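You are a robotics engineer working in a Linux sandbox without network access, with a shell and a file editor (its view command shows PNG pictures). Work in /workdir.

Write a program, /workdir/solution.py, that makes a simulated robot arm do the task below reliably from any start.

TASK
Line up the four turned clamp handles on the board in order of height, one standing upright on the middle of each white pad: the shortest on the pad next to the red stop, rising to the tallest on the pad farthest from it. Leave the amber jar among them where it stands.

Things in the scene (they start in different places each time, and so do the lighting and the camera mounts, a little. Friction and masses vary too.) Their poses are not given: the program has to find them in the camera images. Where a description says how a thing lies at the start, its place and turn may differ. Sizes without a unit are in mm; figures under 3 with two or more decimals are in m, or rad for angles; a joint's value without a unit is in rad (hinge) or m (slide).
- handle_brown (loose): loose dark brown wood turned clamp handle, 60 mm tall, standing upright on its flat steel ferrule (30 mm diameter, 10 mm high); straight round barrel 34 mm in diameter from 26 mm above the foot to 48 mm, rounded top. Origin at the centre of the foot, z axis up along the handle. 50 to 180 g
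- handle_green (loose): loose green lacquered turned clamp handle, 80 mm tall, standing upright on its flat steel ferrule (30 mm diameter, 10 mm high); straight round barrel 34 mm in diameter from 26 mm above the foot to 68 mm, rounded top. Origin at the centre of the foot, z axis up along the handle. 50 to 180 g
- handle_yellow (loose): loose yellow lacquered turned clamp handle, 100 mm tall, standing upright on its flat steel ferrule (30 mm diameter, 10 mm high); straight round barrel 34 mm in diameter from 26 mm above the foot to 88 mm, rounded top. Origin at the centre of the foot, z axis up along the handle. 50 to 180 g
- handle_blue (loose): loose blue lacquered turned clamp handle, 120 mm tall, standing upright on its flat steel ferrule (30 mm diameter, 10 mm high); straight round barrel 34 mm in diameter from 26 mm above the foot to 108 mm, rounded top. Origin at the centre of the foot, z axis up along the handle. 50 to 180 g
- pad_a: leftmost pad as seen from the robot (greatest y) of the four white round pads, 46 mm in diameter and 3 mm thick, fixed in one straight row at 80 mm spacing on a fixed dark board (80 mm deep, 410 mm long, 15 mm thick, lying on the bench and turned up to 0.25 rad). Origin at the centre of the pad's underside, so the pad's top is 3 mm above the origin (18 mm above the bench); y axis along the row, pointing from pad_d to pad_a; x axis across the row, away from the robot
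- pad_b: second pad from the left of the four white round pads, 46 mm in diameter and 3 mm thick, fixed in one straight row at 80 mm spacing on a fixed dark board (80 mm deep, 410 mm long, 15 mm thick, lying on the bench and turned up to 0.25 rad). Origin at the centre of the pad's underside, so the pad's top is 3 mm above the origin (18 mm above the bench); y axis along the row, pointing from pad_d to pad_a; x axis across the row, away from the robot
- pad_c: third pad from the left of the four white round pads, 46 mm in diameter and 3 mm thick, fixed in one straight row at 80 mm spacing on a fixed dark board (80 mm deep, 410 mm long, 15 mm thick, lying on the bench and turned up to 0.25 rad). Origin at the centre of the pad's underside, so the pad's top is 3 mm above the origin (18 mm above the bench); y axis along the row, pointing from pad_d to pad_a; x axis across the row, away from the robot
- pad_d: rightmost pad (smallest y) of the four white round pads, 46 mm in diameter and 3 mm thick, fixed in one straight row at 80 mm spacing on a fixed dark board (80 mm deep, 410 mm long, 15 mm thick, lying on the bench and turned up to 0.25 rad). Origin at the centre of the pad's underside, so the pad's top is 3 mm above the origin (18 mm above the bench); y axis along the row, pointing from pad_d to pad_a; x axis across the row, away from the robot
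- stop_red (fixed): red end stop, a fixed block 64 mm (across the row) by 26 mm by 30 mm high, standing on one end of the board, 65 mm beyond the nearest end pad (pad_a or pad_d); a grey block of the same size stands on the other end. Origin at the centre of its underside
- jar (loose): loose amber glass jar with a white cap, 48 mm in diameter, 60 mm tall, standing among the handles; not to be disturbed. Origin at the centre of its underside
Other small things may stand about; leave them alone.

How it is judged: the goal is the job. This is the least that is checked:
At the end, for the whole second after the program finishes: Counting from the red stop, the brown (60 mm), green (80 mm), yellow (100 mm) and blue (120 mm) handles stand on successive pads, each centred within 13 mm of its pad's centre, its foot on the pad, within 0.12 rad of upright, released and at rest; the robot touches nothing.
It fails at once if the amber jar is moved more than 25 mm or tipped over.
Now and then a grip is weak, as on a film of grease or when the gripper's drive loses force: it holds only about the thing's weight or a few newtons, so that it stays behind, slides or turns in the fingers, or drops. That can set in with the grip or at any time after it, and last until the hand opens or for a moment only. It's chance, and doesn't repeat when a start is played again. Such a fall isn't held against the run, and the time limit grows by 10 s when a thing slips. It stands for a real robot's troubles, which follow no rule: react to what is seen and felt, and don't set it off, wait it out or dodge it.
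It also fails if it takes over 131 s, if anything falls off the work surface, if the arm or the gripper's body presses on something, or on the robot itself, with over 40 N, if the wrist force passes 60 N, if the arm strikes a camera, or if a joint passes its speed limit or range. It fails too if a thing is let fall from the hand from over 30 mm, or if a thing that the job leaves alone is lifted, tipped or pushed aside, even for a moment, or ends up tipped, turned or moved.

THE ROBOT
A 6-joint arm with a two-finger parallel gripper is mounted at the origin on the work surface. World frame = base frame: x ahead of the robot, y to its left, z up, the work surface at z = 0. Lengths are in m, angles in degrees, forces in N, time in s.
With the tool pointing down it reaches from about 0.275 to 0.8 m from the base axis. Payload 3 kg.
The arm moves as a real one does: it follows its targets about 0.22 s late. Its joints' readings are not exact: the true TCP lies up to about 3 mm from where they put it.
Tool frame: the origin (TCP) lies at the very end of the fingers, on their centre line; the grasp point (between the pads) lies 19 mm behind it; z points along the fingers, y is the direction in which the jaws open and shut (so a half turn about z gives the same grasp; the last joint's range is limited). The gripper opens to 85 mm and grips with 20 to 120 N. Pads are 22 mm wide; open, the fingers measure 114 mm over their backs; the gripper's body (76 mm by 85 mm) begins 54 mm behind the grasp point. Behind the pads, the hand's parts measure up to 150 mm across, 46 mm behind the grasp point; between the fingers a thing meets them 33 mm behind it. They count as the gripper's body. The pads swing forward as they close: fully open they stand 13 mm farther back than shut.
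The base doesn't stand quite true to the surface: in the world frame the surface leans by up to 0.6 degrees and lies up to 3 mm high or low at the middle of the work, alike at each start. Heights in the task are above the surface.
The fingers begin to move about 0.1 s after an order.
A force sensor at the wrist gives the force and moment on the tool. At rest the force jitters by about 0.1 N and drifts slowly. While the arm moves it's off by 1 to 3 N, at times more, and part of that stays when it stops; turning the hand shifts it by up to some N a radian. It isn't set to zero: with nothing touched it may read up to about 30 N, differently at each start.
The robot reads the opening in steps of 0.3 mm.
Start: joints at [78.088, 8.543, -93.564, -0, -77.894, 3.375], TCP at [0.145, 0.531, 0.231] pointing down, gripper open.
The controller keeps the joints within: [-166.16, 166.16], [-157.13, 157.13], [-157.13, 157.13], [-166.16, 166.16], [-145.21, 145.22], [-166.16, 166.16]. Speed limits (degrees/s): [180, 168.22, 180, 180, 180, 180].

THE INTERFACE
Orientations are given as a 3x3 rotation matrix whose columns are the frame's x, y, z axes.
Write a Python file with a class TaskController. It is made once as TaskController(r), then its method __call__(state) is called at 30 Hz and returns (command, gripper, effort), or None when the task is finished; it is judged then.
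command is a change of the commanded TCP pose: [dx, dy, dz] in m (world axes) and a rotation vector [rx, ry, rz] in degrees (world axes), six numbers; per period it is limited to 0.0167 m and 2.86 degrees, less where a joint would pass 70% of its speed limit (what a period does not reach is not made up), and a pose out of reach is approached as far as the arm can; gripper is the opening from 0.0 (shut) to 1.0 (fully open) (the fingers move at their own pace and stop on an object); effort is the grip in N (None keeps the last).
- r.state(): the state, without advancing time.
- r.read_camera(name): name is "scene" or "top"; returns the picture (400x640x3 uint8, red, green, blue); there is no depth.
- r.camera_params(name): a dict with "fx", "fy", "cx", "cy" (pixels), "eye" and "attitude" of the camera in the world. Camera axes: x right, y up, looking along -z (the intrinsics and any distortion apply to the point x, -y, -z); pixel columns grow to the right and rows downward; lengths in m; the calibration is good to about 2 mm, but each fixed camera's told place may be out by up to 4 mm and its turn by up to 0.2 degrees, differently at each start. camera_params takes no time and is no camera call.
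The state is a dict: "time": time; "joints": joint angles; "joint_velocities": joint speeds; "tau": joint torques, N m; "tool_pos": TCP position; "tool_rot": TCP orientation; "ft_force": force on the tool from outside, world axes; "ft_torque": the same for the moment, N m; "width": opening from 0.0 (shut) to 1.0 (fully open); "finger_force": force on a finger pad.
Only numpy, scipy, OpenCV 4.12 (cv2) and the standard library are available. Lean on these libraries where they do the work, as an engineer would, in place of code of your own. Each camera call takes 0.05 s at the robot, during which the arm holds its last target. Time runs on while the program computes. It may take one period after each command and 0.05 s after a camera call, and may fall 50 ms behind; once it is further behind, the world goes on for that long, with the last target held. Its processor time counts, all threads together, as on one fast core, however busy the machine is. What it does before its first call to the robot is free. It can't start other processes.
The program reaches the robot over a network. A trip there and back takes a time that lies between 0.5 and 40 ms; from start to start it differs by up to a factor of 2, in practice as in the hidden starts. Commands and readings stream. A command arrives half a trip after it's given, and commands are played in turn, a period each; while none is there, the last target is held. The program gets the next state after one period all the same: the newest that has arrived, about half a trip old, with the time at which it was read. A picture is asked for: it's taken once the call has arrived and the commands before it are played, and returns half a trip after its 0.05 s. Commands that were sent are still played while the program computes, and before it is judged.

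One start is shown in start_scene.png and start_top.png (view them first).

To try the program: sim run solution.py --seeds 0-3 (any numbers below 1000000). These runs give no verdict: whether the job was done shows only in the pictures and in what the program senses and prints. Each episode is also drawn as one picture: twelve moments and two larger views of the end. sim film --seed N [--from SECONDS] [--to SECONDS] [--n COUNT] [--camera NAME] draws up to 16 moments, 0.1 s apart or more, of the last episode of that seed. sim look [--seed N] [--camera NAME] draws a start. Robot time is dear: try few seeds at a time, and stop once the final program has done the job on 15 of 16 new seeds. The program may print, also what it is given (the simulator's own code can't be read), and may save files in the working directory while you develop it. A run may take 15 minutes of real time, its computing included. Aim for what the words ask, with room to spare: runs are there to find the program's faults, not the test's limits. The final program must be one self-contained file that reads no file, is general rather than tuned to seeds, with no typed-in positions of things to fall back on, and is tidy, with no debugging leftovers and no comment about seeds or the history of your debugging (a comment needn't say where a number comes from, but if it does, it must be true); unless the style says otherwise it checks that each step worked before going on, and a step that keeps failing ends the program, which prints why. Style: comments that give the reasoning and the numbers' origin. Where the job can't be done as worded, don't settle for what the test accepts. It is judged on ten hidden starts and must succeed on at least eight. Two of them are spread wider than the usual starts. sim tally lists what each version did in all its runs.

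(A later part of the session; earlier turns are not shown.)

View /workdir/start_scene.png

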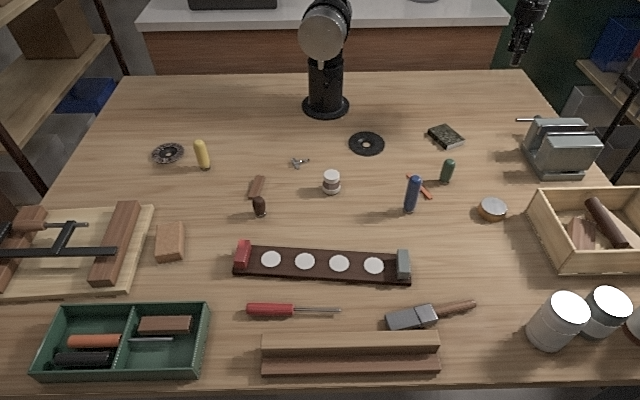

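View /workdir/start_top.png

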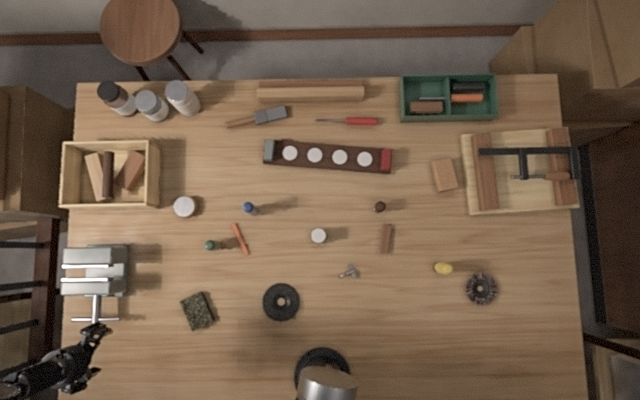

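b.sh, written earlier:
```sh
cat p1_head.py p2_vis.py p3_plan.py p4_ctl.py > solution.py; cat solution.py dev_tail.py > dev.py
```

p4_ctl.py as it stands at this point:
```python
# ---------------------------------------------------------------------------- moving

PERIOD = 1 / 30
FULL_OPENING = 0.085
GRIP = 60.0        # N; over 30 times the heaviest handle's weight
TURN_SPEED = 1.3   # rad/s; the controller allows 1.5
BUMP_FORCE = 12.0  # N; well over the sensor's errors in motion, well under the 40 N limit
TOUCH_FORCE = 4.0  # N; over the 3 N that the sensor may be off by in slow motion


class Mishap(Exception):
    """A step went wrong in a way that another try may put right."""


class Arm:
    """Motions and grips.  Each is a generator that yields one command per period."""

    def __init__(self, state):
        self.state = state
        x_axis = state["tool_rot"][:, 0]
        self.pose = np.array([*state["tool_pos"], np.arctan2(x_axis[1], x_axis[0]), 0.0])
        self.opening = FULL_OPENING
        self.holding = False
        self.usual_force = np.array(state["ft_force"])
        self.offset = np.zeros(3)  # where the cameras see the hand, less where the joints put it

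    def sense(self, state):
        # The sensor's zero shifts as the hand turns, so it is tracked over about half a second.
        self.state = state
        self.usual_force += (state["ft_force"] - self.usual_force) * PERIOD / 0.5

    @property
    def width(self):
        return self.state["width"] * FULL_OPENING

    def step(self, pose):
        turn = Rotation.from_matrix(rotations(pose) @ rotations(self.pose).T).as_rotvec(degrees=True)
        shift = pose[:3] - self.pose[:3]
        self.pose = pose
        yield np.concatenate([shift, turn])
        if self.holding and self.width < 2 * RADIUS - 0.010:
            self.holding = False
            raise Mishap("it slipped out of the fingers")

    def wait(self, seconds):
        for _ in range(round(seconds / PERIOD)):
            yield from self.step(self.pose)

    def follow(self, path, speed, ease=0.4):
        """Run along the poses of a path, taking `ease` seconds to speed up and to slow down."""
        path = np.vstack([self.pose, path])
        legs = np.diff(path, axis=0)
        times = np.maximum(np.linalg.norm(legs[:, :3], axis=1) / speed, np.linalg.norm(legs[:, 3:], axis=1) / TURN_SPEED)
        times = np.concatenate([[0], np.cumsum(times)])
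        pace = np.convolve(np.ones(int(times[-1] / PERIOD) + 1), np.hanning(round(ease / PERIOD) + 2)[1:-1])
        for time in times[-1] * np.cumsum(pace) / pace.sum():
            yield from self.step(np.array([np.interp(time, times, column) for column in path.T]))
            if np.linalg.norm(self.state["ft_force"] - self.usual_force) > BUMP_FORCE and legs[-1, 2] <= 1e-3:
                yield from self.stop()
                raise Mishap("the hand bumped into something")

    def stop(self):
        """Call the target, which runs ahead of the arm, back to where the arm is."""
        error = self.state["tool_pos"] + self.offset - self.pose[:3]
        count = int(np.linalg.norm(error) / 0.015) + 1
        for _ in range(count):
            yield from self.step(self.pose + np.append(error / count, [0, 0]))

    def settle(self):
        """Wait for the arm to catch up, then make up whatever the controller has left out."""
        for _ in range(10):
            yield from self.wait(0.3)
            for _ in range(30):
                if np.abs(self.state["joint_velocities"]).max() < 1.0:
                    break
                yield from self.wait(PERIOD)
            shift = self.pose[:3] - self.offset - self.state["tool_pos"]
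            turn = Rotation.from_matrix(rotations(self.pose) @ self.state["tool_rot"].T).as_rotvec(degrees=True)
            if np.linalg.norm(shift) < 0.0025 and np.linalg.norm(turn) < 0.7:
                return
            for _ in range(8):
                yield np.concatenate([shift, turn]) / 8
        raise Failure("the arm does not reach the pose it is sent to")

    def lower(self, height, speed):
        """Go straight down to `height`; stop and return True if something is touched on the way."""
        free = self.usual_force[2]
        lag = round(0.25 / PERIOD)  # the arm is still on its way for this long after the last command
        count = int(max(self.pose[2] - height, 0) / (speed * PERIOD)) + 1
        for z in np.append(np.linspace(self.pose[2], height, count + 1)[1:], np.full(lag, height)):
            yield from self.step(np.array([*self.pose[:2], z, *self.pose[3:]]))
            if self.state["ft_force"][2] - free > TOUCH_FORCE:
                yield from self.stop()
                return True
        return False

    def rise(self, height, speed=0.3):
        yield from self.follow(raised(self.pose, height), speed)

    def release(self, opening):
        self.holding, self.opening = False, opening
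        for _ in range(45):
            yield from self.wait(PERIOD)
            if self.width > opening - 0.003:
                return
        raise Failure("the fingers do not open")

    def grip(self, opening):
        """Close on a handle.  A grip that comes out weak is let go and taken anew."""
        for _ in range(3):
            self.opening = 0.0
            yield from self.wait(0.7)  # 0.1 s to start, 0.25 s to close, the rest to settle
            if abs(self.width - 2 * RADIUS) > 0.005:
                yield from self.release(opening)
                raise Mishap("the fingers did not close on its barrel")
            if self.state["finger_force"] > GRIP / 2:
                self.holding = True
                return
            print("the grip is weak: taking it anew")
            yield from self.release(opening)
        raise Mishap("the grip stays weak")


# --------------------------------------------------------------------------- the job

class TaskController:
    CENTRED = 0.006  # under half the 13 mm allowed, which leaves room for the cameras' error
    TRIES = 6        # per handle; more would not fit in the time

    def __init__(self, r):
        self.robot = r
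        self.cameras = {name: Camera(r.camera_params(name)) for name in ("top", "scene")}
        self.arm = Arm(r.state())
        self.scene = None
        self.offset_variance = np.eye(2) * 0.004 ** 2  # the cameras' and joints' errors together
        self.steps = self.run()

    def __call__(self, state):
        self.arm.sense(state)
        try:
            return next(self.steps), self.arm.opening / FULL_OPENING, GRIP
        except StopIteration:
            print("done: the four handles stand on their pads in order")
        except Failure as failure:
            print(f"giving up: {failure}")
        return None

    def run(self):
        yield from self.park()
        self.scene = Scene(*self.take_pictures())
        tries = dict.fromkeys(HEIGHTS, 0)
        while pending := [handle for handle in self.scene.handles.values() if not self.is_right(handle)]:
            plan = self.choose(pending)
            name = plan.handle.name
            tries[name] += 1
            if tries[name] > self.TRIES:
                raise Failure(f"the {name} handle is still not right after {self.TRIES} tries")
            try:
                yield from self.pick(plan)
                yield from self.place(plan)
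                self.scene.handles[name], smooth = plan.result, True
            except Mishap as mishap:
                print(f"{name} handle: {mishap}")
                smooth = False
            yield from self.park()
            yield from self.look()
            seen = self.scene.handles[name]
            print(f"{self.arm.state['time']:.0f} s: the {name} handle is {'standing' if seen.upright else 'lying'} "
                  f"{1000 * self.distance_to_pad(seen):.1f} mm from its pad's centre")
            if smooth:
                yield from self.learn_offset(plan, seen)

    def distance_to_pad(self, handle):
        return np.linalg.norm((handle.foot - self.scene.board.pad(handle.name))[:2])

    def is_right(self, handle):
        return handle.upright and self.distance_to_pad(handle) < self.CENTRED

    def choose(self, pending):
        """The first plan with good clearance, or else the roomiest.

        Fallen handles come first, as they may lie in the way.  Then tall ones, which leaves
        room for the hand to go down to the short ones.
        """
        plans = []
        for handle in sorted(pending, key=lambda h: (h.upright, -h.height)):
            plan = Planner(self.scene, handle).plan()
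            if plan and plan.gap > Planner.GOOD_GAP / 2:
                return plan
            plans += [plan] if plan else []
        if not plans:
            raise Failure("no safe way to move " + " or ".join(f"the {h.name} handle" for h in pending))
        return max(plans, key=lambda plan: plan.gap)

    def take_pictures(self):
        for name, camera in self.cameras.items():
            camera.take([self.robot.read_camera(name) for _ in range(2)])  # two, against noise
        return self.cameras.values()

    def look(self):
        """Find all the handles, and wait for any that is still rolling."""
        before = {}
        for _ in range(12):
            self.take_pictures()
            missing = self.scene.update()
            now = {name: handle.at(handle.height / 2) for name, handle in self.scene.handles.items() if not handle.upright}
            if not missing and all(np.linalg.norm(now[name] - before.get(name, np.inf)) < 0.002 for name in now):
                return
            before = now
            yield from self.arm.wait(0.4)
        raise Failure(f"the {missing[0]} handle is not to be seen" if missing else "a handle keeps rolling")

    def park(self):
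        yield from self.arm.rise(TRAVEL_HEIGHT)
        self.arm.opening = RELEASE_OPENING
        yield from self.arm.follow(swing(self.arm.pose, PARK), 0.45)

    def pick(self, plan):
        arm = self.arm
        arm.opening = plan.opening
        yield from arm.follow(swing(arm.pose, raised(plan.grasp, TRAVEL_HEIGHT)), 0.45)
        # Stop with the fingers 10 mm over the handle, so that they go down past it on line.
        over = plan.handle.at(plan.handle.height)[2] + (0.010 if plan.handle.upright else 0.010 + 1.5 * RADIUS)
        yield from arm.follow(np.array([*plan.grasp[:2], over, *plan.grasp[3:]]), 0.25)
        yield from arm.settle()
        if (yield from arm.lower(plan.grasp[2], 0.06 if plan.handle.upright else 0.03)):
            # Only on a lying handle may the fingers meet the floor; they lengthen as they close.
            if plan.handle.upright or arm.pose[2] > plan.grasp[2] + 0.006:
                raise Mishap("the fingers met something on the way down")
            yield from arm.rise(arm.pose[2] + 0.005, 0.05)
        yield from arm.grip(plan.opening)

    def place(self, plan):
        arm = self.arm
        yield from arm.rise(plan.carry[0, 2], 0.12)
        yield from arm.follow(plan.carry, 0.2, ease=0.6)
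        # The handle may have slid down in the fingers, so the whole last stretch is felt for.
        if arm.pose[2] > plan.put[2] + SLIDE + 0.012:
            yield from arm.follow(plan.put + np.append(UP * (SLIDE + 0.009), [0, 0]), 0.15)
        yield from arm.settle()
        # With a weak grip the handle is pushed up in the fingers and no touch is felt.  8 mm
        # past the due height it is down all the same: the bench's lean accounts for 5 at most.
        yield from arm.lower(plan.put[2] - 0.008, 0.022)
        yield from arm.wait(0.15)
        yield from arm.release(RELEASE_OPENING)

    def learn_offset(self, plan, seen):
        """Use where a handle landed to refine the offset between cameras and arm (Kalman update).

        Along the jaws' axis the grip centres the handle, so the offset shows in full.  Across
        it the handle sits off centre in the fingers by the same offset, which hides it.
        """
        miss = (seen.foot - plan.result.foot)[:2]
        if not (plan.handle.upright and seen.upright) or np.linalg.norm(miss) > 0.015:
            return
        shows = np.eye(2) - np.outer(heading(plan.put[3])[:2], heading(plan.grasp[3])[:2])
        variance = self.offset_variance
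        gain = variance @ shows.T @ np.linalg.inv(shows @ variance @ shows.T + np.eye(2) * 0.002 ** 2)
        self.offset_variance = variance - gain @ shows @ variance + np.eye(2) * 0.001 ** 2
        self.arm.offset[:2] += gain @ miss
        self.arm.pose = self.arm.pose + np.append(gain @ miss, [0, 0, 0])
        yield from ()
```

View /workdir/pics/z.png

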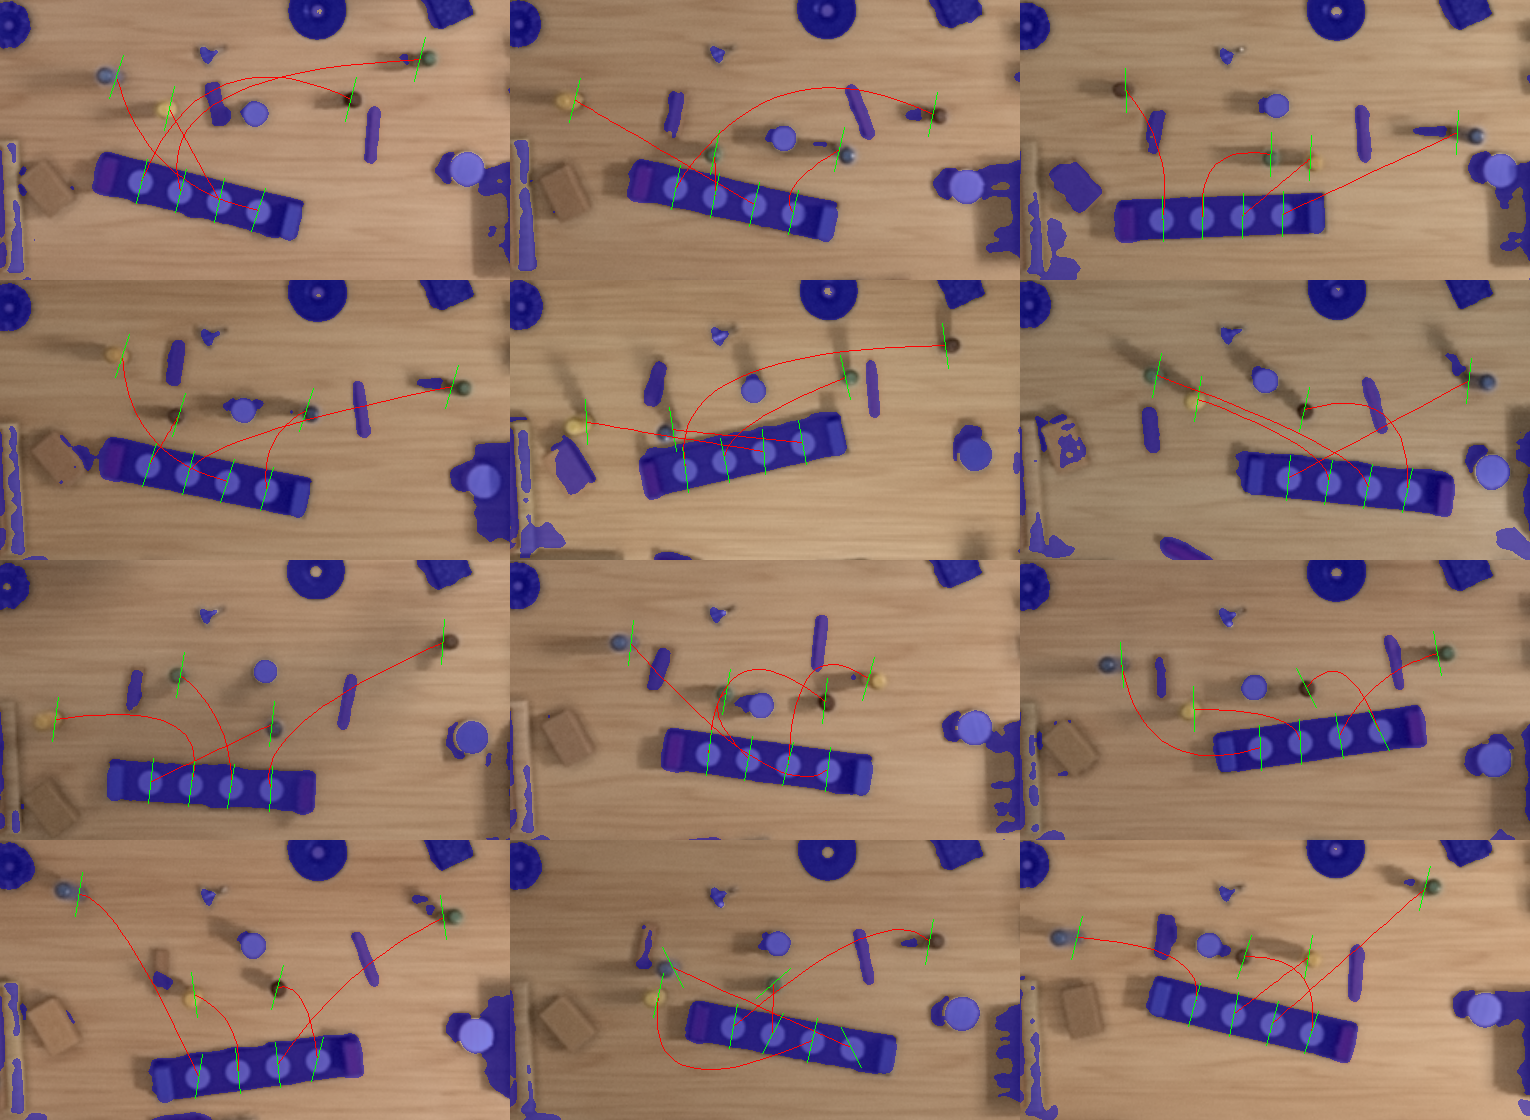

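```bash
cd /workdir; sed -i 's/yield from self.learn_offset/self.learn_offset/; /^        yield from ()$/d' p4_ctl.py; sh b.sh; time sim run dev.py --seeds 0-3
```

```text
seed 0: ran (57.86 s, 0.68 s of it while the program computed)
  peaks (forces smoothed over 0.04 s; joint_speed as a share of its limit): {'wrist_N': 32.45, 'joint_speed': 0.41}
  printed:
      t1.3 {'blue': 0.74, 'yellow': 0.54, 'green': 0.47, 'brown': 0.9} plan blue [ 0.354 -0.277  0.   ] [0. 0. 1.] gap 31 0.066 [72.  0.] [72.  0.] lift 55 to [0.619 0.006 0.018] off [0. 0.]
    15 s: the blue handle is standing 2.5 mm from its pad's centre
      t15.2 {'blue': 0.71, 'yellow': 0.52, 'green': 0.49, 'brown': 0.92} plan yellow [ 0.417 -0.172  0.   ] [0. 0. 1.] gap 28 0.066 [78.  0.] [78.  0.] lift 55 to [ 0.6   -0.072  0.018] off [-0.6  0.2]
    28 s: the yellow handle is standing 2.2 mm from its pad's centre
      t28.0 {'blue': 0.73, 'yellow': 0.53, 'green': 0.49, 'brown': 0.92} plan brown [0.398 0.191 0.   ] [0. 0. 1.] gap 20 0.066 [76.  0.] [76.  0.] lift 55 to [ 0.562 -0.227  0.018] off [0.5 0.3]
    42 s: the brown handle is standing 4.7 mm from its pad's centre
      t42.4 {'blue': 0.73, 'yellow': 0.54, 'green': 0.49, 'brown': 0.54} plan green [0.318 0.329 0.   ] [0. 0. 1.] gap 9 0.066 [76.  0.] [76.  0.] lift 55 to [ 0.581 -0.15   0.018] off [-1.1  0.6]
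    56 s: the green handle is standing 3.9 mm from its pad's centre
    done: the four handles stand on their pads in order
    data/r22010.pkl
seed 1: ran (60.02 s, 0.51 s of it while the program computed)
  peaks (forces smoothed over 0.04 s; joint_speed as a share of its limit): {'wrist_N': 35.39, 'joint_speed': 0.62}
  printed:
      t1.3 {'blue': 0.79, 'yellow': 0.48, 'green': 0.67, 'brown': 0.63} plan blue [ 0.498 -0.185  0.   ] [0. 0. 1.] gap 31 0.066 [100.   0.] [100.   0.] lift 55 to [0.525 0.074 0.018] off [0. 0.]
    the grip is weak: taking it anew
    15 s: the blue handle is standing 1.3 mm from its pad's centre
      t15.1 {'blue': 0.73, 'yellow': 0.45, 'green': 0.68, 'brown': 0.71} plan yellow [ 0.483 -0.358  0.   ] [0. 0. 1.] gap 26 0.066 [93.  0.] [93.  0.] lift 55 to [ 0.543 -0.003  0.018] off [0.7 0.1]
    29 s: the yellow handle is standing 2.0 mm from its pad's centre
      t28.8 {'blue': 0.74, 'yellow': 0.67, 'green': 0.68, 'brown': 0.69} plan green [0.394 0.16  0.   ] [0. 0. 1.] gap 24 0.066 [102.   0.] [102.   0.] lift 105 to [ 0.56  -0.081  0.018] off [ 1.6 -0.1]
    43 s: the green handle is standing 0.9 mm from its pad's centre
      t42.6 {'blue': 0.73, 'yellow': 0.67, 'green': 0.71, 'brown': 0.69} plan brown [0.33  0.359 0.   ] [0. 0. 1.] gap 16 0.066 [97.  0.] [97.  0.] lift 105 to [ 0.578 -0.159  0.018] off [ 1.3 -0.4]
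    58 s: the brown handle is standing 4.3 mm from its pad's centre
    done: the four handles stand on their pads in order
    data/r72520.pkl
seed 2: ran (70.21 s, 0.83 s of it while the program computed)
  peaks (forces smoothed over 0.04 s; joint_speed as a share of its limit): {'wrist_N': 33.42, 'joint_speed': 0.4}
  printed:
      t1.3 {'blue': 0.8, 'yellow': 0.45, 'green': 0.6, 'brown': 0.8} plan blue [0.459 0.103 0.   ] [0. 0. 1.] gap 31 0.066 [73.  0.] [73.  0.] lift 55 to [0.618 0.023 0.018] off [0. 0.]
    the grip is weak: taking it anew
    14 s: the blue handle is standing 1.3 mm from its pad's centre
      t14.5 {'blue': 0.65, 'yellow': 0.36, 'green': 0.6, 'brown': 0.81} plan yellow [ 0.351 -0.267  0.   ] [0. 0. 1.] gap 25 0.066 [73.  0.] [73.  0.] lift 55 to [ 0.602 -0.056  0.018] off [ 1.  -0.3]
    28 s: the yellow handle is standing 6.8 mm from its pad's centre
      t28.0 {'blue': 0.66, 'yellow': 0.52, 'green': 0.6, 'brown': 0.82} plan yellow [ 0.608 -0.056  0.018] [0. 0. 1.] gap 24 0.066 [75.  0.] [75.  0.] lift 37 to [ 0.602 -0.056  0.018] off [ 4.2 -1.3]
    40 s: the yellow handle is standing 2.6 mm from its pad's centre
      t39.5 {'blue': 0.66, 'yellow': 0.54, 'green': 0.6, 'brown': 0.79} plan brown [ 0.469 -0.153  0.   ] [0. 0. 1.] gap 31 0.066 [72.  0.] [72.  0.] lift 55 to [ 0.569 -0.213  0.018] off [ 3.2 -1.2]
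    53 s: the brown handle is standing 274.5 mm from its pad's centre
      t53.3 {'blue': 0.75, 'yellow': 0.5, 'green': 0.57, 'brown': 0.54} plan green [0.413 0.393 0.   ] [0. 0. 1.] gap 26 0.066 [74.  0.] [74.  0.] lift 105 to [ 0.585 -0.134  0.018] off [ 3.2 -1.2]
    69 s: the green handle is standing 1.2 mm from its pad's centre
    giving up: no safe way to move the brown handle
    data/r69395.pkl
seed 3: ran (58.98 s, 0.71 s of it while the program computed)
  peaks (forces smoothed over 0.04 s; joint_speed as a share of its limit): {'wrist_N': 27.66, 'joint_speed': 0.45}
  printed:
      t1.3 {'blue': 0.63, 'yellow': 0.54, 'green': 0.69, 'brown': 0.79} plan blue [0.464 0.364 0.   ] [0. 0. 1.] gap 27 0.066 [88.  0.] [88.  0.] lift 105 to [0.627 0.015 0.018] off [0. 0.]
    15 s: the blue handle is standing 1.2 mm from its pad's centre
      t15.4 {'blue': 0.64, 'yellow': 0.48, 'green': 0.68, 'brown': 0.8} plan yellow [0.516 0.07  0.   ] [0. 0. 1.] gap 26 0.066 [88.  0.] [88.  0.] lift 185 to [ 0.63  -0.065  0.018] off [-0.  0.]
    30 s: the yellow handle is standing 3.2 mm from its pad's centre
      t30.0 {'blue': 0.66, 'yellow': 0.54, 'green': 0.68, 'brown': 0.8} plan green [ 0.511 -0.009  0.   ] [0. 0. 1.] gap 22 0.066 [89.  0.] [89.  0.] lift 55 to [ 0.634 -0.145  0.018] off [ 1.6 -0.1]
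    43 s: the green handle is standing 3.7 mm from its pad's centre
      t43.0 {'blue': 0.66, 'yellow': 0.56, 'green': 0.69, 'brown': 0.8} plan brown [ 0.38  -0.299  0.   ] [0. 0. 1.] gap 24 0.066 [92.  0.] [92.  0.] lift 55 to [ 0.637 -0.225  0.018] off [ 0.2 -0.2]
    57 s: the brown handle is standing 2.5 mm from its pad's centre
    done: the four handles stand on their pads in order
    data/r02067.pkl
seed 0 drawn, picture: /workdir/pics/film_17_0.png
seed 1 drawn, picture: /workdir/pics/film_17_1.png
seed 2 drawn, picture: /workdir/pics/film_17_2.png
seed 3 drawn, picture: /workdir/pics/film_17_3.png
4 run

real	4m21.397s
user	0m0.075s
sys	0m0.013s
```

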